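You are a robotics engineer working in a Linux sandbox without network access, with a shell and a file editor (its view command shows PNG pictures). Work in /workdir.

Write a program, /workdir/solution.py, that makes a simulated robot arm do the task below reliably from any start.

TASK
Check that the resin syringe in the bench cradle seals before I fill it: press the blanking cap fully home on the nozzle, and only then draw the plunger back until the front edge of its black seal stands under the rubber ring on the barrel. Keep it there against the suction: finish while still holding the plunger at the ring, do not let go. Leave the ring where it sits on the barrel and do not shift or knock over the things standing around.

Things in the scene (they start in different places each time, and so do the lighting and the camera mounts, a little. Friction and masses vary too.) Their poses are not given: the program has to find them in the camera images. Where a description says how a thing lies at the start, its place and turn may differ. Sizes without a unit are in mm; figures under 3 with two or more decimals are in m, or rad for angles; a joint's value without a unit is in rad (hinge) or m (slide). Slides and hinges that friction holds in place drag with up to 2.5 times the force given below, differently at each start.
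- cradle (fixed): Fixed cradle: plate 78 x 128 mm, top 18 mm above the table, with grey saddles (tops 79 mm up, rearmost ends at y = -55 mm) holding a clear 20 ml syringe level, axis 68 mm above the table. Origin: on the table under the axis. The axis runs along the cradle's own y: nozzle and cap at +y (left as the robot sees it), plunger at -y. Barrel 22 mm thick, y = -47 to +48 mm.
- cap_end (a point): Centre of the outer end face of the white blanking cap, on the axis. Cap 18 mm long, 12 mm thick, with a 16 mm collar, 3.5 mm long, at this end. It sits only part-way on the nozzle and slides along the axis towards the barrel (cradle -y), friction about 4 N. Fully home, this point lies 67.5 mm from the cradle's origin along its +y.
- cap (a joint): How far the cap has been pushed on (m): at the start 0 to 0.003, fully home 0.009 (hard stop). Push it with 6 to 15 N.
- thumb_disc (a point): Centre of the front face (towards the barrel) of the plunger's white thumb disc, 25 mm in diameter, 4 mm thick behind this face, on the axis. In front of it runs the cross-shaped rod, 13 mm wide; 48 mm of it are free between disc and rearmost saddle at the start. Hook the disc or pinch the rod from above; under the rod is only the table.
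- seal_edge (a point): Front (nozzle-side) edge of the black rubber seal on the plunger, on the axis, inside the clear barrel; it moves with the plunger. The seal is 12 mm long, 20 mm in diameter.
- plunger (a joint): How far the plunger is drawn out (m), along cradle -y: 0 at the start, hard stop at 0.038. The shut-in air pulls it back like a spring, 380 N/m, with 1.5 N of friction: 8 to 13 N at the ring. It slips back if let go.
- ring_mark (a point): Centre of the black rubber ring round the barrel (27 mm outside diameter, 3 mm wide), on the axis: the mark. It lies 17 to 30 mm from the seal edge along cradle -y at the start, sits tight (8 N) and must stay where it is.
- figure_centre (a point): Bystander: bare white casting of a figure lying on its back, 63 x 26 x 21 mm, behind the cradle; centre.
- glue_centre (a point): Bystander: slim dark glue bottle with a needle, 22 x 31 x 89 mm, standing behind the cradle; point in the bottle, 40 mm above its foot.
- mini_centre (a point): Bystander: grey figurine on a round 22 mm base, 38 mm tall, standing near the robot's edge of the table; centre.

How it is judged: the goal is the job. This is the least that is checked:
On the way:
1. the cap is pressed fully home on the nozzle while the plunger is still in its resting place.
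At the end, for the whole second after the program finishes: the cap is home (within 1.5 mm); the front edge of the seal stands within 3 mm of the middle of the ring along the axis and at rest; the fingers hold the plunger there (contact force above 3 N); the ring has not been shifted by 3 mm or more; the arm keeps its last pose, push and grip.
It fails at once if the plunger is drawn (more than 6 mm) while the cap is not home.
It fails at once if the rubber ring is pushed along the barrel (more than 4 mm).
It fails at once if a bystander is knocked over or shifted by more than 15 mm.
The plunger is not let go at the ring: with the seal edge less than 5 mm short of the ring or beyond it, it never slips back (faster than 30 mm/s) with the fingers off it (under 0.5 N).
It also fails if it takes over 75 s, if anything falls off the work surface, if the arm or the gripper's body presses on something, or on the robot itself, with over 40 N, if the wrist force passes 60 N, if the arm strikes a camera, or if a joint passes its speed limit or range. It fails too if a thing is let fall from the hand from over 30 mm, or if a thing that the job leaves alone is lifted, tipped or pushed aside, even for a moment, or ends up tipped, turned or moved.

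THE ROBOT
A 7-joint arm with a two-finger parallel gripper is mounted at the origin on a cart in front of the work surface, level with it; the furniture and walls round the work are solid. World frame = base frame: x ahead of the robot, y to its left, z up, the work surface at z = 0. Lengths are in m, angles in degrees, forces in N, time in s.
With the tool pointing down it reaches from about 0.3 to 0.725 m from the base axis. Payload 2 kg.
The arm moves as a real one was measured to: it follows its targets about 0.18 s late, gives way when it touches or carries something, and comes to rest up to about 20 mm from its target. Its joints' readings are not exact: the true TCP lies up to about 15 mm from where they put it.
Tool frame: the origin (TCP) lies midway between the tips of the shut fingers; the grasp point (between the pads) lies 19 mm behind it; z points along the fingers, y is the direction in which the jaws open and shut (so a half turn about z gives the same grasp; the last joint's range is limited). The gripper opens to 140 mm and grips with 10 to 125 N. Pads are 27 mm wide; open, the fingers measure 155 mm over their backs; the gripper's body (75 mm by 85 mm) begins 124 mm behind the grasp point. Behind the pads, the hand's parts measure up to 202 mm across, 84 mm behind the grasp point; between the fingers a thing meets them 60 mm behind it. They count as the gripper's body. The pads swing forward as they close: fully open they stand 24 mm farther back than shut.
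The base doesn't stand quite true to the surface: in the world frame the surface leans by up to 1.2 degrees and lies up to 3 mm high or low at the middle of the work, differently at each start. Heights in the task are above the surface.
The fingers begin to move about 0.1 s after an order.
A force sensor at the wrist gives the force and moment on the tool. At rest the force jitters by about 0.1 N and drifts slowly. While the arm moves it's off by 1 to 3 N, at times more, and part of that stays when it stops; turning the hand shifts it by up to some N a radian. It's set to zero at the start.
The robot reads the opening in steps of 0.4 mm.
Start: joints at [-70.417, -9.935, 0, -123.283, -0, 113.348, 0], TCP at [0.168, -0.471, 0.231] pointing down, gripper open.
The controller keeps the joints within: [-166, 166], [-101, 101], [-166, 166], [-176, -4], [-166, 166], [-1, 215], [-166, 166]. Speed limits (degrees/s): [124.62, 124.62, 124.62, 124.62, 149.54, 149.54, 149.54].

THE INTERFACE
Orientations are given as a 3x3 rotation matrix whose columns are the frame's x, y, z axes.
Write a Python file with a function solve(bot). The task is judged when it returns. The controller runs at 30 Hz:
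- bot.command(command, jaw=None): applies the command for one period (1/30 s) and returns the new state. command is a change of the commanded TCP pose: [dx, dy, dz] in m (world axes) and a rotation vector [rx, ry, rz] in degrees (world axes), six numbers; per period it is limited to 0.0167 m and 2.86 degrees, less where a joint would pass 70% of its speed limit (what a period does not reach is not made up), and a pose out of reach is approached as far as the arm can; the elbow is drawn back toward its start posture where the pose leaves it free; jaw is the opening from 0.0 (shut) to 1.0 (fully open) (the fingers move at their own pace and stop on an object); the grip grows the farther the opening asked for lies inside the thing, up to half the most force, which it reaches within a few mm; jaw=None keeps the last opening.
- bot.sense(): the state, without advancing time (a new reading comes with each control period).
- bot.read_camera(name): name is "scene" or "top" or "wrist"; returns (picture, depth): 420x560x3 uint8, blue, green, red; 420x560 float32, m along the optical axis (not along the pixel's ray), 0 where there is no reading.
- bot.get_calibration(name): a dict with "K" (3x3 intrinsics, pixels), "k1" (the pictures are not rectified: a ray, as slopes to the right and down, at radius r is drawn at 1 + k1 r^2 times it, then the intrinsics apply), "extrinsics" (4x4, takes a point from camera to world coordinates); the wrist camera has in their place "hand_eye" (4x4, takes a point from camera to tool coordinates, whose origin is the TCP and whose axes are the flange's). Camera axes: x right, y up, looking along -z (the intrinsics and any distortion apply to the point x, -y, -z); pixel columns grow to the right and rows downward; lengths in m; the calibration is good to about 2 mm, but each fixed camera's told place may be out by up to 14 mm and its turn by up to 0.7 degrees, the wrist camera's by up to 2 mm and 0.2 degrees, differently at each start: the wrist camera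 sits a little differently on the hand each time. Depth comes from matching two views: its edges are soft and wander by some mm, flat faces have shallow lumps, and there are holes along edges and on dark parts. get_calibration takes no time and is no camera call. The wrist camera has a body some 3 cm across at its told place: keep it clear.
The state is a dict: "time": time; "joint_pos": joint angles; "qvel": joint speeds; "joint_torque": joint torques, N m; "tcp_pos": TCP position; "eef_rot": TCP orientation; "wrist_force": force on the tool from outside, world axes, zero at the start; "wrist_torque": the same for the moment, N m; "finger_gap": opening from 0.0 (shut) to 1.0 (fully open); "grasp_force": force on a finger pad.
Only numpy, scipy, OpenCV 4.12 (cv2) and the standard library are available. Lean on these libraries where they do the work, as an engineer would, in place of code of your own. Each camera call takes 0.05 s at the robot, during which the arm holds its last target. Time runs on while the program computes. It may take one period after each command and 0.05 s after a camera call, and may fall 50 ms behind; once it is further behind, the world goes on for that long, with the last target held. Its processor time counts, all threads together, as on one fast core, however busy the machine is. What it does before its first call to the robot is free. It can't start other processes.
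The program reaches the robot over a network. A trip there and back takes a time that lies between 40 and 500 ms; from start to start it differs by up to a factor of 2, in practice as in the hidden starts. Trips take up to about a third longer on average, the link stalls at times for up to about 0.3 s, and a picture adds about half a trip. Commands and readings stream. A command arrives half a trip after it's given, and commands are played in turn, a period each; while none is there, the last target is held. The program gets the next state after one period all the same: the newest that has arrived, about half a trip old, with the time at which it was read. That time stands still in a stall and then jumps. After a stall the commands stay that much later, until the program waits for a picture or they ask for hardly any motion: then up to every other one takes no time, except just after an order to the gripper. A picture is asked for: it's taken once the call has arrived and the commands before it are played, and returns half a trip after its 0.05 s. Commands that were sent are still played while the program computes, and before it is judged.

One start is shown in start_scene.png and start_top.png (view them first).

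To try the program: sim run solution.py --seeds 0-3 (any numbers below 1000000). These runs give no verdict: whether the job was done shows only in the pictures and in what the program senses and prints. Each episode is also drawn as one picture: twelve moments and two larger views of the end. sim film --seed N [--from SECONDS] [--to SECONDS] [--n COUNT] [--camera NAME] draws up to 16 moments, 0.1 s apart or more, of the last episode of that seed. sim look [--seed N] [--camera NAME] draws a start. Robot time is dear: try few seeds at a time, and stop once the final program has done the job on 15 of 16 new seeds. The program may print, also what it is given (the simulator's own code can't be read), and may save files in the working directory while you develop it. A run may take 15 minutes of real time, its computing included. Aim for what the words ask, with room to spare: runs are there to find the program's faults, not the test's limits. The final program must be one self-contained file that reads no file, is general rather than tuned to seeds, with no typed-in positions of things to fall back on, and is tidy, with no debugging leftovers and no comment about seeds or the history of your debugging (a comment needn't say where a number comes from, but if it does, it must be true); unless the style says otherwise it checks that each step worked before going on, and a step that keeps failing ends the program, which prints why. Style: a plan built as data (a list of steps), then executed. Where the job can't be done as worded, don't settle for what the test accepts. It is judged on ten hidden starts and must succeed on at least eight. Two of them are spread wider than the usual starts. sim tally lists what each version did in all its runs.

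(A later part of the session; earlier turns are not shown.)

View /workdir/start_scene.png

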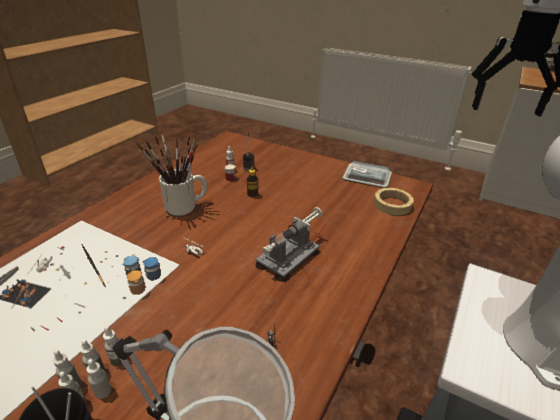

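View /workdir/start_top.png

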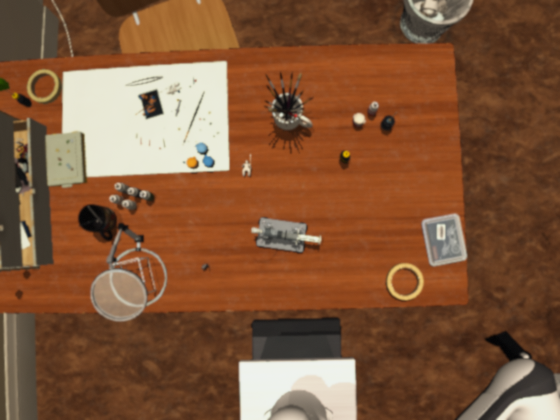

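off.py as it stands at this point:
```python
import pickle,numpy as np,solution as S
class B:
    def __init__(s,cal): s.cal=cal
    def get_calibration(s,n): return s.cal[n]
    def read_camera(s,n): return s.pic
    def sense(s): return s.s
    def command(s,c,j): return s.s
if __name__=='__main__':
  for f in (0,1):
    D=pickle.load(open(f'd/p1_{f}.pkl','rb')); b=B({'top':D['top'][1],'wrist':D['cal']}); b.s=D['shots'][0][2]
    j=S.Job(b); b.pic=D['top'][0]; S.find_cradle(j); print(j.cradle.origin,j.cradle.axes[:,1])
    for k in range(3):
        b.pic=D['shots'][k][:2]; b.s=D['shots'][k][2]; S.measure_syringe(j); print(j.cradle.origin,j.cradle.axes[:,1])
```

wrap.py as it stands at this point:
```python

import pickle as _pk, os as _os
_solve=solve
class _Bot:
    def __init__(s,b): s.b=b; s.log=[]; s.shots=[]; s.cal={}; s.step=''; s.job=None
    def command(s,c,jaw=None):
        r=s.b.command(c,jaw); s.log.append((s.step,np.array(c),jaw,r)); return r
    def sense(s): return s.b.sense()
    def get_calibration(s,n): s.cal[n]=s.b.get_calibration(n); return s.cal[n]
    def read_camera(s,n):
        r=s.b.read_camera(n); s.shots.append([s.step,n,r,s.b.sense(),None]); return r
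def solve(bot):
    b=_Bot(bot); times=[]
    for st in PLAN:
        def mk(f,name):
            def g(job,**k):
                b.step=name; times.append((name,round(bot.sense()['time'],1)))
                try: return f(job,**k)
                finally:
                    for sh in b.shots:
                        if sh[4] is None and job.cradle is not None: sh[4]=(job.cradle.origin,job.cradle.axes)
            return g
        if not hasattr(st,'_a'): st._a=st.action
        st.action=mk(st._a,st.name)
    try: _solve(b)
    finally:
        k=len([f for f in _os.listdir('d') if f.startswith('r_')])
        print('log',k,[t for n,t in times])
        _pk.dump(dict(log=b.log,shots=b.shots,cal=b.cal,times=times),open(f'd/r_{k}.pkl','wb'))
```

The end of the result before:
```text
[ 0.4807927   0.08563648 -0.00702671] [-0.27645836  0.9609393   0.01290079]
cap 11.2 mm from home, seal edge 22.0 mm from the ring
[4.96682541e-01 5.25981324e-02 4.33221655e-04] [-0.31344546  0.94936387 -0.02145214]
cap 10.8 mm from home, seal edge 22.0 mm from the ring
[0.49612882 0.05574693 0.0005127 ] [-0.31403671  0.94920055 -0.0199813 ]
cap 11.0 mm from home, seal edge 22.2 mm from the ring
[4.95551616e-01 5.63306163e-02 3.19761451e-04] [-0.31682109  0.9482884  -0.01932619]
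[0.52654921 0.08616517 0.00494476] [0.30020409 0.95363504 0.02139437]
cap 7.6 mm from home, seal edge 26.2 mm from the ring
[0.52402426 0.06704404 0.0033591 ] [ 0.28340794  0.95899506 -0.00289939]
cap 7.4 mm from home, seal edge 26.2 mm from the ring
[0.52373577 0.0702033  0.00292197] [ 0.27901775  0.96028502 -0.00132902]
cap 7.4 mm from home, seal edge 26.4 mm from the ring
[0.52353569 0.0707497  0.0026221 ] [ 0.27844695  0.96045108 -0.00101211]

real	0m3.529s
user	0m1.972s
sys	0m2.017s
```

```bash
cd /workdir; cat solution.py wrap.py > dev.py; sim run dev.py --seeds 1
```

```text
seed 1: ran (47.18 s, 0.14 s of it while the program computed)
  peaks (forces smoothed over 0.04 s; joint_speed as a share of its limit): {'wrist_N': 12.11, 'joint_speed': 0.23}
  printed:
    cap 10.6 mm from home, seal edge 22.6 mm from the ring
    cap pressed with 11.5 N
    cap 2.8 mm from home, seal edge 22.6 mm from the ring
    seal edge 3.0 mm from the ring
    seal edge 0.4 mm from the ring
    holding with the seal edge 0.4 mm from the ring
    Done: the cap is home and the plunger is held at the ring.
    log 0 [0.0, 0.3, 3.7, 4.4, 5.7, 6.5, 9.3, 12.4, 21.5, 22.9, 24.3, 26.4, 27.2, 30.0, 34.2, 35.4, 44.5]
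seed 1 drawn, picture: /workdir/pics/film_4_1.png
1 run
```

View /workdir/pics/film_4_1.png

```bash
cd /workdir; cat > an.py <<'E'
import pickle,sys,numpy as np,cv2,solution as S
from off import B
np.set_printoptions(precision=1,suppress=True,linewidth=200)
def load(k): return pickle.load(open(f'd/r_{k}.pkl','rb'))
def shots(D):
    b=B(D['cal']); cam=S.Camera(b,'wrist')
    for st,n,r,s,cr in D['shots']:
        if n=='wrist':
            b.pic=r;b.s=s; yield st,cam.shoot(),S.Frame(*cr)
def trace(k,steps,every=5):
    D=load(k); cmd=D['shots'][0][3]['tcp_pos'].copy()
    frs=[(s[3]['time'],S.Frame(*s[4])) for s in D['shots']]
    for i,(st,c,j,s) in enumerate(D['log']):
        cmd=cmd+c[:3]; F=[f for t,f in frs if t<=s['time']+0.3][-1]
        if i%every==0 and any(x in st for x in steps):
            print(st[:12],'%.2f'%s['time'],'cmd',F.to_local(cmd)*1e3,'tcp',F.to_local(s['tcp_pos'])*1e3,'F',s['wrist_force']@F.axes,'rot',np.degrees(S.turn_between(F.axes@S.HAND_IN_CRADLE,s['eef_rot']))@F.axes,'gap %.1f g %.0f'%(s['finger_gap']*140,s['grasp_force']))
def rect(sh,cr,y0=90,y1=-115,z=0.073,w=25):
    r=sh.colours(cr,np.arange(-w,w,.2)/1e3,np.arange(y0,y1,-.2)/1e3,z).clip(0,255).astype(np.uint8)
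    for y in range(-110,90,10):
        cv2.line(r,(0,(y0-y)*5),(20,(y0-y)*5),(0,255,0)); cv2.putText(r,str(y),(20,(y0-y)*5+4),0,.4,(0,255,0))
    return r
if __name__=='__main__':
    k=int(sys.argv[1])
    if len(sys.argv)>2: trace(k,sys.argv[2].split(','))
    cv2.imwrite('m.png',np.hstack([rect(sh,cr) for st,sh,cr in shots(load(k))]))
E
python3 an.py 0 lower,press,back,grip,draw,hold
```

View /workdir/m.png

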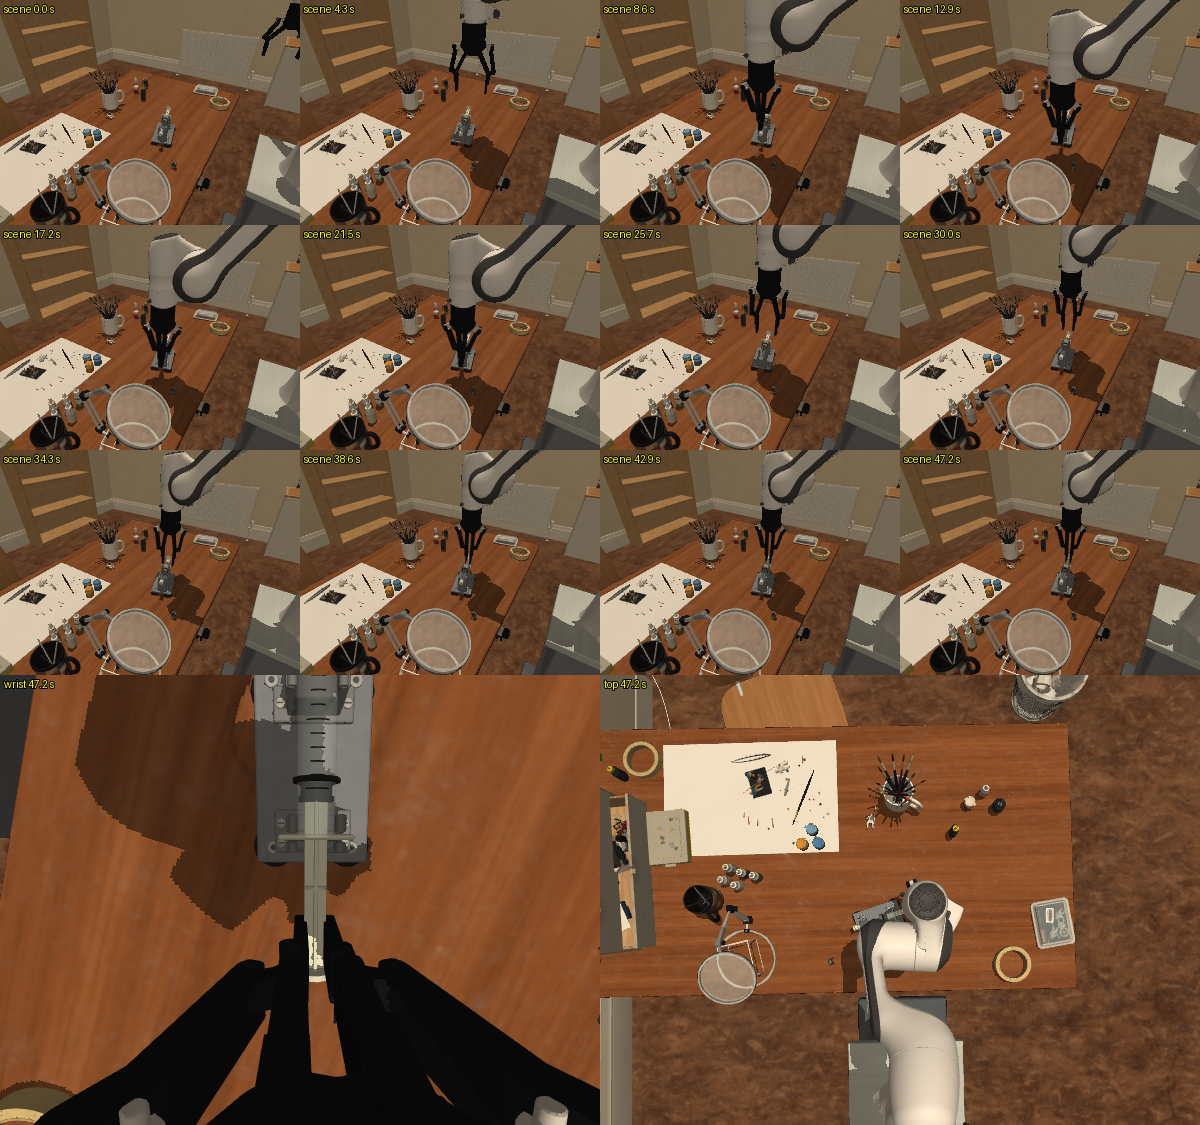

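```text
lower before 9.41 cmd [  2.5 101.6 123.3] tcp [  1.7  99.2 118.6] F [0.1 0.3 0.1] rot [-0.5  0.3  0.1] gap 0.0 g 0
lower before 9.59 cmd [  2.4 101.8 119.1] tcp [  1.   99.5 119.2] F [0.2 0.2 0.1] rot [-0.5  0.2  0.1] gap 0.0 g 0
lower before 9.77 cmd [  2.1 102.1 111.3] tcp [  0.6  99.8 119.2] F [0.2 0.1 0.5] rot [-0.4  0.1  0.1] gap 0.0 g 0
lower before 9.93 cmd [  1.8 102.6 101.3] tcp [  0.2  99.9 116.8] F [-0.   0.2  0.2] rot [-0.4 -0.   0.1] gap 0.0 g 0
lower before 10.10 cmd [  1.5 103.1  90.3] tcp [ -1.5 100.2 111.4] F [0.4 0.1 0.2] rot [-0.4 -0.3  0. ] gap 0.0 g 0
lower before 10.27 cmd [  1.1 103.6  79.5] tcp [ -3.3 100.8 103.5] F [ 0.3 -0.2  0.5] rot [-0.3 -0.5 -0. ] gap 0.0 g 0
lower before 10.43 cmd [  0.9 104.   70.3] tcp [ -4.2 101.7  92.7] F [0.1 0.2 0.6] rot [-0.1 -0.6 -0.1] gap 0.0 g 0
lower before 10.60 cmd [  0.7 104.3  63.8] tcp [ -4.7 102.6  81.4] F [ 0.7 -0.1 -0.2] rot [ 0.1 -0.6 -0.1] gap 0.0 g 0
lower before 10.76 cmd [  0.6 104.5  61.4] tcp [ -5.  103.4  72.1] F [-0.1  0.4 -0.4] rot [ 0.2 -0.6 -0.2] gap 0.0 g 0
lower before 10.93 cmd [  0.6 104.5  61.4] tcp [ -5.3 104.   65.1] F [ 0.1  0.  -0.3] rot [ 0.4 -0.6 -0.2] gap 0.0 g 0
lower before 11.09 cmd [  0.6 104.5  61.4] tcp [ -5.4 104.2  61.8] F [ 0.   0.1 -0.2] rot [ 0.4 -0.6 -0.2] gap 0.0 g 0
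lower before 11.26 cmd [  2.1 103.8  59.7] tcp [ -5.2 104.3  61.6] F [0.2 0.1 0.1] rot [ 0.4 -0.6 -0.2] gap 0.0 g 0
lower before 11.43 cmd [  3.4 103.2  58.3] tcp [ -5.1 104.3  61.7] F [ 0.2  0.1 -0.1] rot [ 0.4 -0.6 -0.2] gap 0.0 g 0
lower before 11.60 cmd [  4.3 102.8  57.3] tcp [ -5.3 103.8  61. ] F [0.  0.3 0.1] rot [ 0.3 -0.5 -0.2] gap 0.0 g 0
lower before 11.76 cmd [  5.6 102.6  56.5] tcp [ -5.6 103.2  59.2] F [ 0.3  0.1 -0.1] rot [ 0.2 -0.4 -0.1] gap 0.0 g 0
lower before 11.93 cmd [  6.9 102.4  56.3] tcp [ -5.9 102.8  57.4] F [ 0.1 -0.   0.1] rot [ 0.2 -0.3 -0.1] gap 0.0 g 0
lower before 12.08 cmd [  8.1 102.3  56.2] tcp [ -5.2 102.6  56.6] F [ 0.1 -0.1 -0.2] rot [ 0.1 -0.3 -0.1] gap 0.0 g 0
lower before 12.27 cmd [  8.9 102.2  56.2] tcp [ -3.3 102.5  56.3] F [ 0.1  0.2 -0.1] rot [ 0.1 -0.3 -0. ] gap 0.0 g 0
lower before 12.43 cmd [  9.2 102.1  56.1] tcp [ -1.6 102.4  56.1] F [-0.1 -0.1  0.3] rot [ 0.1 -0.3 -0. ] gap 0.0 g 0
press the ca 12.59 cmd [  9.2 102.1  56.1] tcp [ -0.3 102.4  55.9] F [0.3 0.5 0.3] rot [ 0.1 -0.3 -0. ] gap 0.0 g 0
press the ca 12.77 cmd [  9.2 102.1  56.1] tcp [  0.5 102.4  55.7] F [-0.2  0.2  0.4] rot [ 0.1 -0.3 -0. ] gap 0.0 g 0
press the ca 12.93 cmd [  9.2 102.1  56.1] tcp [  0.7 102.4  55.6] F [-0.   0.1  0.2] rot [ 0.1 -0.3 -0. ] gap 0.0 g 0
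press the ca 13.09 cmd [  9.1 100.4  56.2] tcp [  0.7 102.4  55.6] F [0.2 0.3 0. ] rot [ 0.1 -0.3 -0. ] gap 0.0 g 0
press the ca 13.26 cmd [ 9.  98.8 56.3] tcp [  0.7 102.2  55.6] F [0.1 0.5 0.1] rot [ 0.1 -0.3 -0. ] gap 0.0 g 0
press the ca 13.43 cmd [ 9.  97.1 56.3] tcp [  0.8 101.1  55.6] F [ 0.2  0.1 -0.1] rot [ 0.  -0.3 -0.1] gap 0.0 g 0
press the ca 13.59 cmd [ 8.8 95.4 56.3] tcp [ 0.9 99.4 55.7] F [ 0.1 -0.1  0. ] rot [ 0.  -0.3 -0.3] gap 0.0 g 0
press the ca 13.77 cmd [ 8.7 93.8 56.4] tcp [ 1.  98.3 55.6] F [ 0.4  0.6 -0.2] rot [-0.  -0.3 -0.4] gap -0.0 g 0
press the ca 13.93 cmd [ 8.6 92.1 56.4] tcp [ 1.1 98.2 55.7] F [-0.   2.4 -0.1] rot [-0.  -0.3 -0.4] gap -0.0 g 1
press the ca 14.09 cmd [ 8.5 90.4 56.5] tcp [ 1.1 98.1 55.7] F [-0.2  2.6  0.2] rot [-0.  -0.3 -0.4] gap -0.0 g 1
press the ca 14.26 cmd [ 8.3 88.8 56.5] tcp [ 1.1 98.1 55.7] F [-0.2  3.1  0.1] rot [-0.  -0.4 -0.4] gap -0.0 g 2
press the ca 14.43 cmd [ 8.2 87.1 56.5] tcp [ 1.1 98.1 55.6] F [-0.  4.  0.] rot [-0.  -0.4 -0.4] gap -0.0 g 2
press the ca 14.58 cmd [ 8.1 85.4 56.6] tcp [ 1.1 98.  55.6] F [-0.4  4.8  0.1] rot [-0.  -0.3 -0.4] gap -0.0 g 2
press the ca 14.77 cmd [ 7.9 83.9 56.6] tcp [ 1.1 98.  55.6] F [-0.2  5.6  0.3] rot [-0.  -0.4 -0.4] gap -0.0 g 3
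press the ca 14.93 cmd [ 7.8 82.6 56.7] tcp [ 1.1 97.9 55.6] F [-0.4  6.2  0.4] rot [-0.  -0.3 -0.4] gap -0.0 g 3
press the ca 15.10 cmd [ 7.7 81.3 56.7] tcp [ 1.1 97.9 55.7] F [-0.7  6.7  0.6] rot [-0.  -0.4 -0.4] gap -0.0 g 3
press the ca 15.27 cmd [ 7.5 80.2 56.8] tcp [ 1.1 97.9 55.6] F [-1.1  7.8  0.8] rot [-0.  -0.4 -0.3] gap -0.0 g 4
press the ca 15.43 cmd [ 7.4 79.2 56.8] tcp [ 1.1 97.8 55.6] F [-1.1  8.   1. ] rot [-0.  -0.3 -0.2] gap -0.0 g 4
press the ca 15.53 cmd [ 7.3 78.3 56.9] tcp [ 1.1 97.8 55.6] F [-1.4  8.5  1. ] rot [-0.  -0.3 -0.1] gap -0.0 g 4
press the ca 15.76 cmd [ 7.1 77.5 56.9] tcp [ 1.1 97.8 55.6] F [-1.8  9.1  1.2] rot [-0.  -0.4 -0. ] gap -0.0 g 4
press the ca 15.93 cmd [ 7.  76.8 56.9] tcp [ 1.1 97.6 55.6] F [-2.1  9.4  1.3] rot [-0.  -0.3  0. ] gap -0.0 g 4
press the ca 16.09 cmd [ 6.9 76.1 57. ] tcp [ 1.1 97.  55.6] F [-2.4  9.   1.4] rot [-0.  -0.3  0. ] gap -0.0 g 5
press the ca 16.27 cmd [ 6.7 75.3 57. ] tcp [ 1.1 96.3 55.6] F [-2.1  9.3  1.5] rot [-0.  -0.3  0. ] gap -0.0 g 5
press the ca 16.43 cmd [ 6.6 74.6 57.1] tcp [ 1.1 95.7 55.6] F [-1.9  9.1  1.6] rot [-0.  -0.3  0.1] gap -0.0 g 5
press the ca 16.60 cmd [ 6.5 73.9 57.1] tcp [ 1.  95.1 55.6] F [-1.8  9.2  1.4] rot [-0.  -0.3  0.1] gap -0.0 g 5
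press the ca 16.77 cmd [ 6.3 73.2 57.2] tcp [ 1.  94.5 55.5] F [-1.8  9.1  1.4] rot [-0.  -0.3  0.1] gap -0.0 g 5
press the ca 16.93 cmd [ 6.2 72.5 57.2] tcp [ 1.  93.9 55.5] F [-1.4  9.2  1. ] rot [-0.  -0.3  0.1] gap -0.0 g 5
press the ca 17.09 cmd [ 6.1 71.8 57.3] tcp [ 1.  93.3 55.5] F [-1.5  9.1  0.9] rot [-0.  -0.3  0.1] gap -0.0 g 5
press the ca 17.27 cmd [ 6.  71.1 57.4] tcp [ 0.9 92.7 55.5] F [-1.3  9.2  0.8] rot [-0.1 -0.3  0.1] gap -0.0 g 5
press the ca 17.43 cmd [ 5.9 70.3 57.4] tcp [ 0.9 92.1 55.5] F [-1.2  9.2  0.6] rot [-0.1 -0.3  0.1] gap -0.0 g 5
press the ca 17.59 cmd [ 5.8 69.6 57.5] tcp [ 0.9 91.5 55.5] F [-1.   9.3  0.7] rot [-0.1 -0.2  0.1] gap -0.0 g 5
press the ca 17.77 cmd [ 5.7 68.9 57.5] tcp [ 0.9 90.9 55.5] F [-1.2  9.3  0.6] rot [-0.1 -0.2  0.1] gap -0.0 g 5
press the ca 17.93 cmd [ 5.6 68.3 57.6] tcp [ 0.9 90.4 55.5] F [-0.9  9.6  0.6] rot [-0.1 -0.2  0.1] gap -0.0 g 5
press the ca 18.09 cmd [ 5.5 67.6 57.7] tcp [ 0.8 89.8 55.5] F [-0.9  9.1  0.6] rot [-0.1 -0.1  0.1] gap -0.0 g 5
press the ca 18.26 cmd [ 5.4 66.9 57.7] tcp [ 0.8 89.5 55.5] F [-0.9  9.8  0.6] rot [-0.1 -0.1  0.1] gap -0.0 g 5
press the ca 18.43 cmd [ 5.3 66.3 57.8] tcp [ 0.8 89.5 55.5] F [-1.1  9.8  0.4] rot [-0.1 -0.1  0.1] gap -0.0 g 5
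press the ca 18.59 cmd [ 5.2 65.8 57.9] tcp [ 0.8 89.5 55.4] F [-1.  10.1  0.5] rot [-0.1 -0.1  0.2] gap -0.0 g 5
press the ca 18.76 cmd [ 5.1 65.2 57.9] tcp [ 0.8 89.5 55.5] F [-1.  10.   0.5] rot [-0.  -0.1  0.2] gap -0.0 g 5
press the ca 18.93 cmd [ 5.  64.7 58. ] tcp [ 0.8 89.4 55.5] F [-1.  10.4  0.5] rot [-0.  -0.1  0.2] gap -0.0 g 5
press the ca 19.09 cmd [ 4.9 64.3 58.1] tcp [ 0.8 89.5 55.5] F [-0.9 10.4  0.3] rot [ 0.  -0.1  0.2] gap -0.0 g 5
press the ca 19.27 cmd [ 4.8 63.8 58.1] tcp [ 0.8 89.5 55.5] F [-1.  10.5  0.2] rot [ 0.  -0.1  0.1] gap -0.0 g 5
press the ca 19.43 cmd [ 4.7 63.4 58.2] tcp [ 0.7 89.5 55.5] F [-0.8 10.8  0.3] rot [ 0.1 -0.1  0.1] gap -0.0 g 5
press the ca 19.60 cmd [ 4.6 63.  58.3] tcp [ 0.8 89.5 55.5] F [-0.7 10.8  0.2] rot [ 0.1 -0.1  0.1] gap -0.0 g 5
press the ca 19.76 cmd [ 4.5 62.6 58.3] tcp [ 0.7 89.4 55.5] F [-0.7 11.  -0. ] rot [ 0.1 -0.1  0.1] gap -0.0 g 5
press the ca 19.93 cmd [ 4.4 62.3 58.4] tcp [ 0.8 89.4 55.5] F [-0.8 11.1  0.1] rot [ 0.1 -0.1  0.1] gap -0.0 g 6
press the ca 20.07 cmd [ 4.3 62.  58.4] tcp [ 0.7 89.4 55.5] F [-0.8 11.1 -0.1] rot [ 0.1 -0.1  0.1] gap -0.0 g 6
press the ca 20.27 cmd [ 4.2 61.7 58.5] tcp [ 0.7 89.4 55.5] F [-0.6 11.4 -0.2] rot [ 0.1 -0.1  0.1] gap -0.0 g 6
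press the ca 20.43 cmd [ 4.1 61.4 58.6] tcp [ 0.7 89.4 55.5] F [-0.7 11.4 -0.2] rot [ 0.1 -0.1  0.1] gap -0.0 g 6
press the ca 20.60 cmd [ 4.1 61.1 58.6] tcp [ 0.7 89.4 55.5] F [-0.7 11.7 -0.2] rot [ 0.1 -0.1  0.1] gap -0.0 g 6
press the ca 20.76 cmd [ 4.  60.8 58.7] tcp [ 0.7 89.4 55.5] F [-0.6 11.5 -0.1] rot [ 0.1 -0.1  0.1] gap -0.0 g 6
press the ca 20.93 cmd [ 3.9 60.6 58.7] tcp [ 0.7 89.4 55.5] F [-0.5 11.5 -0.2] rot [ 0.1 -0.   0.1] gap -0.0 g 6
press the ca 21.08 cmd [ 3.8 60.4 58.8] tcp [ 0.7 89.4 55.5] F [-0.5 11.7 -0.3] rot [ 0.1 -0.   0.1] gap -0.0 g 6
press the ca 21.26 cmd [ 3.7 60.1 58.9] tcp [ 0.7 89.4 55.5] F [-0.4 11.7 -0.4] rot [ 0.1 -0.1  0.1] gap -0.0 g 6
press the ca 21.43 cmd [ 3.6 59.9 58.9] tcp [ 0.7 89.4 55.5] F [-0.6 11.9 -0.3] rot [ 0.1 -0.1  0.1] gap -0.0 g 6
back off the 21.60 cmd [ 3.6 60.9 58.9] tcp [ 0.7 89.4 55.5] F [-0.5 11.9 -0.5] rot [ 0.1 -0.   0.1] gap -0.0 g 6
back off the 21.75 cmd [ 3.6 66.5 58.9] tcp [ 0.7 89.4 55.5] F [-0.3 12.  -0.4] rot [ 0.1 -0.1  0.1] gap -0.0 g 6
back off the 21.93 cmd [ 3.6 75.1 58.9] tcp [ 0.7 89.4 55.5] F [-0.3 12.  -0.6] rot [ 0.1 -0.   0.1] gap -0.0 g 6
back off the 22.10 cmd [ 3.6 84.9 58.9] tcp [ 0.7 89.5 55.5] F [-0.1  9.9 -0.5] rot [ 0.1 -0.   0.1] gap -0.0 g 5
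back off the 22.26 cmd [ 3.6 93.9 58.9] tcp [ 0.7 89.7 55.5] F [ 0.1  5.7 -0.7] rot [ 0.1 -0.   0.1] gap -0.0 g 3
back off the 22.43 cmd [  3.6 100.2  58.9] tcp [ 0.7 90.  55.5] F [-0.2  0.7 -0.4] rot [ 0.1 -0.   0.2] gap -0.0 g 0
back off the 22.59 cmd [  3.6 102.   58.9] tcp [ 1.1 91.3 55.8] F [ 0.3 -0.1  0.5] rot [ 0.1 -0.1  0.1] gap -0.0 g 0
back off the 22.74 cmd [  3.6 102.   58.9] tcp [ 1.5 96.2 56.1] F [ 0.1 -0.2  0. ] rot [ 0.1 -0.1  0. ] gap -0.0 g 0
back off the 22.93 cmd [  3.6 102.   58.9] tcp [  1.5 100.8  56.2] F [0.4 0.5 0.2] rot [ 0.1 -0.1  0.1] gap -0.0 g 0
lower round  30.13 cmd [  6.6 -79.5 103.3] tcp [  0.8 -84.5 105.2] F [ 0.1  0.1 -0.1] rot [-0.4  0.2  0.1] gap 36.0 g 0
lower round  30.31 cmd [  6.5 -79.2  97.7] tcp [  0.7 -83.9 104.6] F [-0.1  0.2  0.2] rot [-0.3  0.2  0.1] gap 36.0 g 0
lower round  30.47 cmd [  6.3 -78.7  88.9] tcp [  0.7 -83.6 104. ] F [0.5 0.2 0.2] rot [-0.2  0.1  0.1] gap 36.0 g 0
lower round  30.64 cmd [  6.1 -78.1  78.5] tcp [  0.5 -83.1 100.5] F [0.  0.2 0.6] rot [-0.2 -0.   0.1] gap 36.0 g 0
lower round  30.80 cmd [  5.9 -77.5  68.3] tcp [  0.2 -82.5  93. ] F [-0.  -0.3  0.9] rot [-0.1 -0.1  0.1] gap 36.0 g 0
lower round  30.97 cmd [  5.8 -77.   60. ] tcp [ -0.2 -81.8  82.3] F [ 0.4 -0.2 -0.2] rot [-0.  -0.1  0.1] gap 36.0 g 0
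lower round  31.13 cmd [  5.7 -76.8  55.3] tcp [ -0.5 -81.2  71.4] F [ 0.2  0.  -0.2] rot [ 0.1 -0.1  0. ] gap 36.0 g 0
lower round  31.31 cmd [  5.7 -76.8  54.8] tcp [ -0.8 -80.6  61.8] F [ 0.1  0.1 -0.2] rot [ 0.2 -0.1  0. ] gap 36.0 g 0
lower round  31.47 cmd [  5.7 -76.8  54.8] tcp [ -1.  -80.4  56.4] F [ 0.   0.2 -0.1] rot [ 0.2 -0.1 -0. ] gap 36.0 g 0
lower round  31.62 cmd [  5.8 -77.   55. ] tcp [ -0.9 -80.3  54.9] F [-0.  0.  0.] rot [ 0.2 -0.1 -0. ] gap 36.0 g 0
lower round  31.81 cmd [  6.1 -77.5  55.3] tcp [ -0.7 -80.3  54.9] F [-0.   0.2 -0. ] rot [ 0.2 -0.1 -0. ] gap 36.0 g 0
lower round  31.98 cmd [  6.2 -77.8  55.5] tcp [ -0.7 -80.3  54.9] F [-0.1  0.3  0.3] rot [ 0.2 -0.1 -0. ] gap 36.0 g 0
lower round  32.12 cmd [  6.3 -78.2  55.7] tcp [ -0.7 -80.4  54.9] F [-0.   0.1  0.2] rot [ 0.3 -0.1 -0. ] gap 36.0 g 0
lower round  32.30 cmd [  6.5 -78.5  56. ] tcp [ -0.7 -80.4  54.9] F [-0.3  0.2  0.1] rot [ 0.3 -0.1 -0. ] gap 36.0 g 0
lower round  32.46 cmd [  6.6 -78.9  56.2] tcp [ -0.7 -80.4  54.9] F [-0.2  0.3  0.1] rot [ 0.3 -0.1 -0. ] gap 36.0 g 0
lower round  32.64 cmd [  6.8 -79.3  56.5] tcp [ -0.7 -80.3  54.9] F [-0.   0.3  0.1] rot [ 0.3 -0.1 -0. ] gap 36.0 g 0
lower round  32.81 cmd [  6.9 -79.6  56.7] tcp [ -0.7 -80.3  54.9] F [-0.   0.2  0.2] rot [ 0.3 -0.1 -0. ] gap 36.0 g 0
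lower round  32.97 cmd [  7.1 -80.   56.9] tcp [ -0.7 -80.3  54.9] F [-0.2  0.1  0.3] rot [ 0.3 -0.1 -0. ] gap 36.0 g 0
lower round  33.13 cmd [  7.2 -80.4  57.2] tcp [ -0.7 -80.3  54.9] F [-0.1  0.   0.1] rot [ 0.3 -0.1 -0. ] gap 36.0 g 0
lower round  33.31 cmd [  7.4 -80.7  57.4] tcp [ -0.7 -80.3  54.9] F [-0.2  0.   0.2] rot [ 0.3 -0.1 -0. ] gap 36.0 g 0
lower round  33.48 cmd [  7.5 -81.1  57.7] tcp [ -0.7 -80.3  54.9] F [-0.3 -0.   0.1] rot [ 0.3 -0.1 -0. ] gap 36.0 g 0
lower round  33.63 cmd [  7.7 -81.5  57.9] tcp [ -0.7 -80.3  54.9] F [-0.3 -0.   0.2] rot [ 0.3 -0.1 -0. ] gap 36.0 g 0
lower round  33.81 cmd [  7.8 -81.9  58.1] tcp [ -0.5 -80.3  55. ] F [-0.1  0.1  0. ] rot [ 0.3 -0.2 -0. ] gap 36.0 g 0
lower round  33.96 cmd [  7.8 -82.2  58.3] tcp [ -0.2 -80.4  55.3] F [-0.1  0.   0.1] rot [ 0.3 -0.2 -0. ] gap 36.0 g 0
lower round  34.14 cmd [  7.8 -82.5  58.4] tcp [  0.3 -80.6  55.6] F [ 0.1 -0.1  0.2] rot [ 0.3 -0.2 -0. ] gap 36.0 g 0
grip the rod 34.29 cmd [  7.7 -82.6  58.4] tcp [  0.6 -80.7  55.8] F [-0.  -0.   0.3] rot [ 0.3 -0.3 -0. ] gap 36.0 g 0
grip the rod 34.48 cmd [  7.7 -82.6  58.4] tcp [  0.8 -80.8  56. ] F [-0.1  0.1  0.2] rot [ 0.3 -0.3 -0. ] gap 36.0 g 0
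grip the rod 34.63 cmd [  7.7 -82.6  58.4] tcp [  1.7 -80.9  56.4] F [-3.4 -0.2  2. ] rot [ 0.2 -0.4 -0. ] gap 10.0 g 65
grip the rod 34.80 cmd [  7.7 -82.6  58.4] tcp [  1.7 -81.   56.4] F [-2.5  0.6  2.3] rot [ 0.2 -0.4 -0. ] gap 10.0 g 65
grip the rod 34.98 cmd [  7.7 -82.6  58.4] tcp [  1.7 -81.   56.3] F [-2.5  0.7  2.6] rot [ 0.2 -0.4 -0. ] gap 10.0 g 65
grip the rod 35.13 cmd [  7.7 -82.6  58.4] tcp [  1.7 -81.   56.4] F [-2.6  0.8  2.3] rot [ 0.2 -0.4 -0. ] gap 10.0 g 65
grip the rod 35.28 cmd [  7.7 -82.6  58.4] tcp [  1.7 -81.   56.4] F [-2.6  0.7  2.4] rot [ 0.2 -0.4 -0. ] gap 10.0 g 65
draw the plu 35.46 cmd [  7.7 -83.6  58.4] tcp [  1.7 -81.   56.4] F [-2.5  0.7  2.4] rot [ 0.2 -0.4 -0. ] gap 10.0 g 65
draw the plu 35.64 cmd [  7.7 -86.1  58.4] tcp [  1.7 -81.   56.3] F [-2.6  0.7  2.5] rot [ 0.2 -0.4 -0. ] gap 10.0 g 65
draw the plu 35.81 cmd [  7.7 -88.6  58.4] tcp [  1.7 -81.1  56.4] F [-2.3  1.6  2.5] rot [ 0.2 -0.4 -0. ] gap 10.0 g 65
draw the plu 35.96 cmd [  7.7 -91.1  58.4] tcp [  1.5 -81.5  56.3] F [-0.8  1.7  2.1] rot [ 0.2 -0.4 -0.1] gap 10.0 g 65
draw the plu 36.12 cmd [  7.7 -93.6  58.4] tcp [  1.3 -82.2  56.4] F [ 0.8  2.  -0.5] rot [ 0.2 -0.4 -0.1] gap 10.0 g 65
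draw the plu 36.31 cmd [  7.7 -96.1  58.4] tcp [  1.3 -83.5  56.4] F [ 0.7  2.8 -0.5] rot [ 0.2 -0.4 -0.1] gap 10.0 g 65
draw the plu 36.48 cmd [  7.7 -98.6  58.4] tcp [  1.3 -85.1  56.3] F [ 0.5  3.2 -0.2] rot [ 0.2 -0.4 -0.1] gap 10.0 g 65
draw the plu 36.63 cmd [   7.7 -101.1   58.4] tcp [  1.3 -86.5  56.3] F [0.2 3.9 0.1] rot [ 0.2 -0.4 -0.1] gap 10.0 g 65
draw the plu 36.81 cmd [   7.7 -103.6   58.4] tcp [  1.3 -88.   56.3] F [0.1 4.3 0.3] rot [ 0.2 -0.5 -0. ] gap 10.0 g 65
draw the plu 36.97 cmd [   7.7 -106.    58.4] tcp [  1.3 -89.4  56.3] F [0.2 4.9 0.9] rot [ 0.2 -0.5 -0. ] gap 10.0 g 65
draw the plu 37.14 cmd [   7.7 -108.1   58.4] tcp [  1.3 -91.   56.2] F [0.1 5.5 0.9] rot [ 0.2 -0.5 -0. ] gap 10.0 g 65
draw the plu 37.31 cmd [   7.7 -110.    58.4] tcp [  1.3 -92.4  56.2] F [0.1 6.1 0.9] rot [ 0.2 -0.5  0. ] gap 10.0 g 65
draw the plu 37.45 cmd [   7.7 -111.5   58.4] tcp [  1.3 -93.5  56.2] F [-0.1  6.3  1.3] rot [ 0.2 -0.5  0. ] gap 10.0 g 65
draw the plu 37.63 cmd [   7.7 -112.8   58.4] tcp [  1.3 -94.7  56.1] F [-0.2  6.8  1.5] rot [ 0.2 -0.5  0. ] gap 10.0 g 65
draw the plu 37.79 cmd [   7.7 -113.9   58.4] tcp [  1.3 -95.5  56.1] F [-0.4  7.   1.5] rot [ 0.2 -0.5  0. ] gap 10.0 g 65
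draw the plu 37.98 cmd [   7.7 -114.8   58.4] tcp [  1.3 -96.3  56.1] F [-0.4  7.6  1.7] rot [ 0.2 -0.5  0.1] gap 10.0 g 65
draw the plu 38.13 cmd [   7.7 -115.6   58.4] tcp [  1.2 -96.9  56.1] F [-0.3  7.6  1.6] rot [ 0.2 -0.5  0.1] gap 10.0 g 65
draw the plu 38.31 cmd [   7.7 -116.3   58.4] tcp [  1.2 -97.4  56.1] F [-0.3  7.4  1.6] rot [ 0.2 -0.5  0.1] gap 10.0 g 65
draw the plu 38.47 cmd [   7.7 -116.9   58.4] tcp [  1.2 -97.8  56.1] F [-0.6  7.8  1.7] rot [ 0.2 -0.5  0.1] gap 10.0 g 65
draw the plu 38.63 cmd [   7.7 -117.4   58.4] tcp [  1.2 -98.2  56. ] F [-0.4  8.   1.7] rot [ 0.2 -0.5  0.1] gap 10.0 g 65
draw the plu 38.81 cmd [   7.7 -117.9   58.4] tcp [  1.2 -98.5  56. ] F [-0.4  7.9  1.9] rot [ 0.2 -0.5  0.1] gap 10.0 g 65
draw the plu 38.97 cmd [   7.7 -118.3   58.4] tcp [  1.2 -98.8  56. ] F [-0.5  8.   1.9] rot [ 0.2 -0.5  0.1] gap 10.0 g 65
draw the plu 39.14 cmd [   7.7 -118.6   58.4] tcp [  1.2 -99.   56. ] F [-0.6  8.4  1.9] rot [ 0.2 -0.5  0.1] gap 10.0 g 65
draw the plu 39.31 cmd [   7.7 -118.9   58.4] tcp [  1.2 -99.2  56. ] F [-0.5  8.4  1.9] rot [ 0.2 -0.5  0.1] gap 10.0 g 65
draw the plu 39.47 cmd [   7.7 -119.3   58.4] tcp [  1.2 -99.4  56. ] F [-0.7  8.5  1.9] rot [ 0.3 -0.4  0.1] gap 10.0 g 65
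draw the plu 39.62 cmd [   7.7 -119.6   58.4] tcp [  1.2 -99.5  56. ] F [-0.5  8.5  2. ] rot [ 0.3 -0.4  0.1] gap 10.0 g 65
draw the plu 39.80 cmd [   7.7 -119.9   58.4] tcp [  1.2 -99.7  56. ] F [-0.6  8.8  2. ] rot [ 0.3 -0.4  0.1] gap 10.0 g 65
draw the plu 39.98 cmd [   7.7 -120.3   58.4] tcp [  1.2 -99.9  56. ] F [-0.7  8.7  2. ] rot [ 0.3 -0.4  0.1] gap 10.0 g 65
draw the plu 40.12 cmd [   7.7 -120.6   58.4] tcp [   1.2 -100.    56. ] F [-0.7  8.8  1.8] rot [ 0.3 -0.4  0.1] gap 10.0 g 65
draw the plu 40.30 cmd [   7.7 -120.9   58.4] tcp [   1.2 -100.2   56. ] F [-0.7  8.8  1.7] rot [ 0.3 -0.4  0.1] gap 10.0 g 65
draw the plu 40.46 cmd [   7.7 -120.9   58.4] tcp [   1.2 -100.4   56. ] F [-0.7  8.7  2. ] rot [ 0.3 -0.4  0.1] gap 10.0 g 65
draw the plu 40.64 cmd [   7.7 -120.9   58.4] tcp [   1.1 -100.5   56. ] F [-0.6  8.9  1.9] rot [ 0.3 -0.4  0.1] gap 10.0 g 65
draw the plu 40.80 cmd [   7.7 -120.9   58.4] tcp [   1.1 -100.5   56. ] F [-0.8  8.9  1.9] rot [ 0.3 -0.4  0.1] gap 10.0 g 65
draw the plu 40.96 cmd [   7.7 -120.9   58.4] tcp [   1.2 -100.5   56. ] F [-0.8  9.   2. ] rot [ 0.3 -0.4  0.1] gap 10.0 g 65
draw the plu 41.42 cmd [   7.7 -121.5   58.4] tcp [   1.1 -100.5   56. ] F [-0.9  8.9  2. ] rot [ 0.3 -0.4  0.1] gap 10.0 g 65
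draw the plu 41.59 cmd [   7.7 -122.1   58.4] tcp [   1.2 -100.5   56. ] F [-0.7  8.9  1.9] rot [ 0.3 -0.4  0.1] gap 10.0 g 65
draw the plu 41.76 cmd [   7.7 -122.7   58.4] tcp [   1.1 -100.9   55.9] F [-0.8  9.   2.1] rot [ 0.3 -0.4  0.1] gap 10.0 g 65
draw the plu 41.92 cmd [   7.7 -123.2   58.4] tcp [   1.1 -101.2   56. ] F [-0.9  9.3  2.1] rot [ 0.3 -0.4  0.1] gap 10.0 g 65
draw the plu 42.09 cmd [   7.7 -123.6   58.4] tcp [   1.1 -101.5   55.9] F [-0.8  9.4  2. ] rot [ 0.4 -0.4  0.1] gap 10.0 g 65
draw the plu 42.25 cmd [   7.7 -124.    58.4] tcp [   1.1 -101.7   55.9] F [-0.8  9.3  1.9] rot [ 0.4 -0.4  0.1] gap 10.0 g 65
draw the plu 42.42 cmd [   7.7 -124.4   58.4] tcp [   1.1 -102.    55.9] F [-0.7  9.5  2. ] rot [ 0.4 -0.4  0.1] gap 10.0 g 65
draw the plu 42.58 cmd [   7.7 -124.7   58.4] tcp [   1.1 -102.1   55.9] F [-0.8  9.5  2.2] rot [ 0.4 -0.4  0.1] gap 10.0 g 65
draw the plu 42.76 cmd [   7.7 -125.    58.4] tcp [   1.1 -102.3   55.9] F [-0.8  9.4  2. ] rot [ 0.4 -0.4  0.1] gap 10.0 g 65
draw the plu 42.92 cmd [   7.7 -125.4   58.4] tcp [   1.1 -102.5   55.9] F [-1.   9.6  1.9] rot [ 0.4 -0.4  0.1] gap 10.0 g 65
draw the plu 43.09 cmd [   7.7 -125.7   58.4] tcp [   1.1 -102.7   55.9] F [-0.9  9.7  1.9] rot [ 0.4 -0.4  0.1] gap 10.0 g 65
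draw the plu 43.23 cmd [   7.7 -126.    58.4] tcp [   1.1 -102.8   55.9] F [-0.9  9.9  1.9] rot [ 0.4 -0.4  0.1] gap 10.0 g 65
draw the plu 43.42 cmd [   7.7 -126.4   58.4] tcp [   1.1 -103.    55.9] F [-0.8  9.8  1.9] rot [ 0.4 -0.4  0.1] gap 10.0 g 65
draw the plu 43.58 cmd [   7.7 -126.6   58.4] tcp [   1.1 -103.2   55.9] F [-0.8  9.8  1.7] rot [ 0.4 -0.3  0.1] gap 10.0 g 65
draw the plu 43.76 cmd [   7.7 -126.6   58.4] tcp [   1.1 -103.3   55.9] F [-0.9  9.9  1.9] rot [ 0.5 -0.3  0.1] gap 10.0 g 65
draw the plu 43.92 cmd [   7.7 -126.6   58.4] tcp [   1.1 -103.5   55.8] F [-0.7  9.8  2. ] rot [ 0.5 -0.3  0.1] gap 10.0 g 65
draw the plu 44.09 cmd [   7.7 -126.6   58.4] tcp [   1.1 -103.5   55.8] F [-0.9  9.9  2.1] rot [ 0.5 -0.3  0.1] gap 10.0 g 65
draw the plu 44.25 cmd [   7.7 -126.6   58.4] tcp [   1.1 -103.5   55.8] F [-0.8  9.8  1.8] rot [ 0.5 -0.3  0.1] gap 10.0 g 65
confirm the  44.70 cmd [   7.7 -126.6   58.4] tcp [   1.  -103.5   55.8] F [-0.8  9.8  1.9] rot [ 0.5 -0.3  0.1] gap 10.0 g 65
confirm the  44.88 cmd [   7.7 -126.6   58.4] tcp [   1.1 -103.5   55.8] F [-0.9  9.8  1.8] rot [ 0.5 -0.3  0.1] gap 10.0 g 65
confirm the  45.03 cmd [   7.7 -126.6   58.4] tcp [   1.1 -103.5   55.8] F [-0.9  9.8  1.9] rot [ 0.5 -0.3  0.1] gap 10.0 g 65
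confirm the  45.20 cmd [   7.7 -126.6   58.4] tcp [   1.1 -103.5   55.8] F [-0.9  9.9  2. ] rot [ 0.5 -0.3  0.1] gap 10.0 g 65
confirm the  45.38 cmd [   7.7 -126.6   58.4] tcp [   1.1 -103.5   55.9] F [-0.9  9.7  1.9] rot [ 0.5 -0.3  0.1] gap 10.0 g 65
confirm the  45.54 cmd [   7.7 -126.6   58.4] tcp [   1.  -103.5   55.8] F [-0.8  9.8  1.9] rot [ 0.5 -0.3  0.1] gap 10.0 g 65
```

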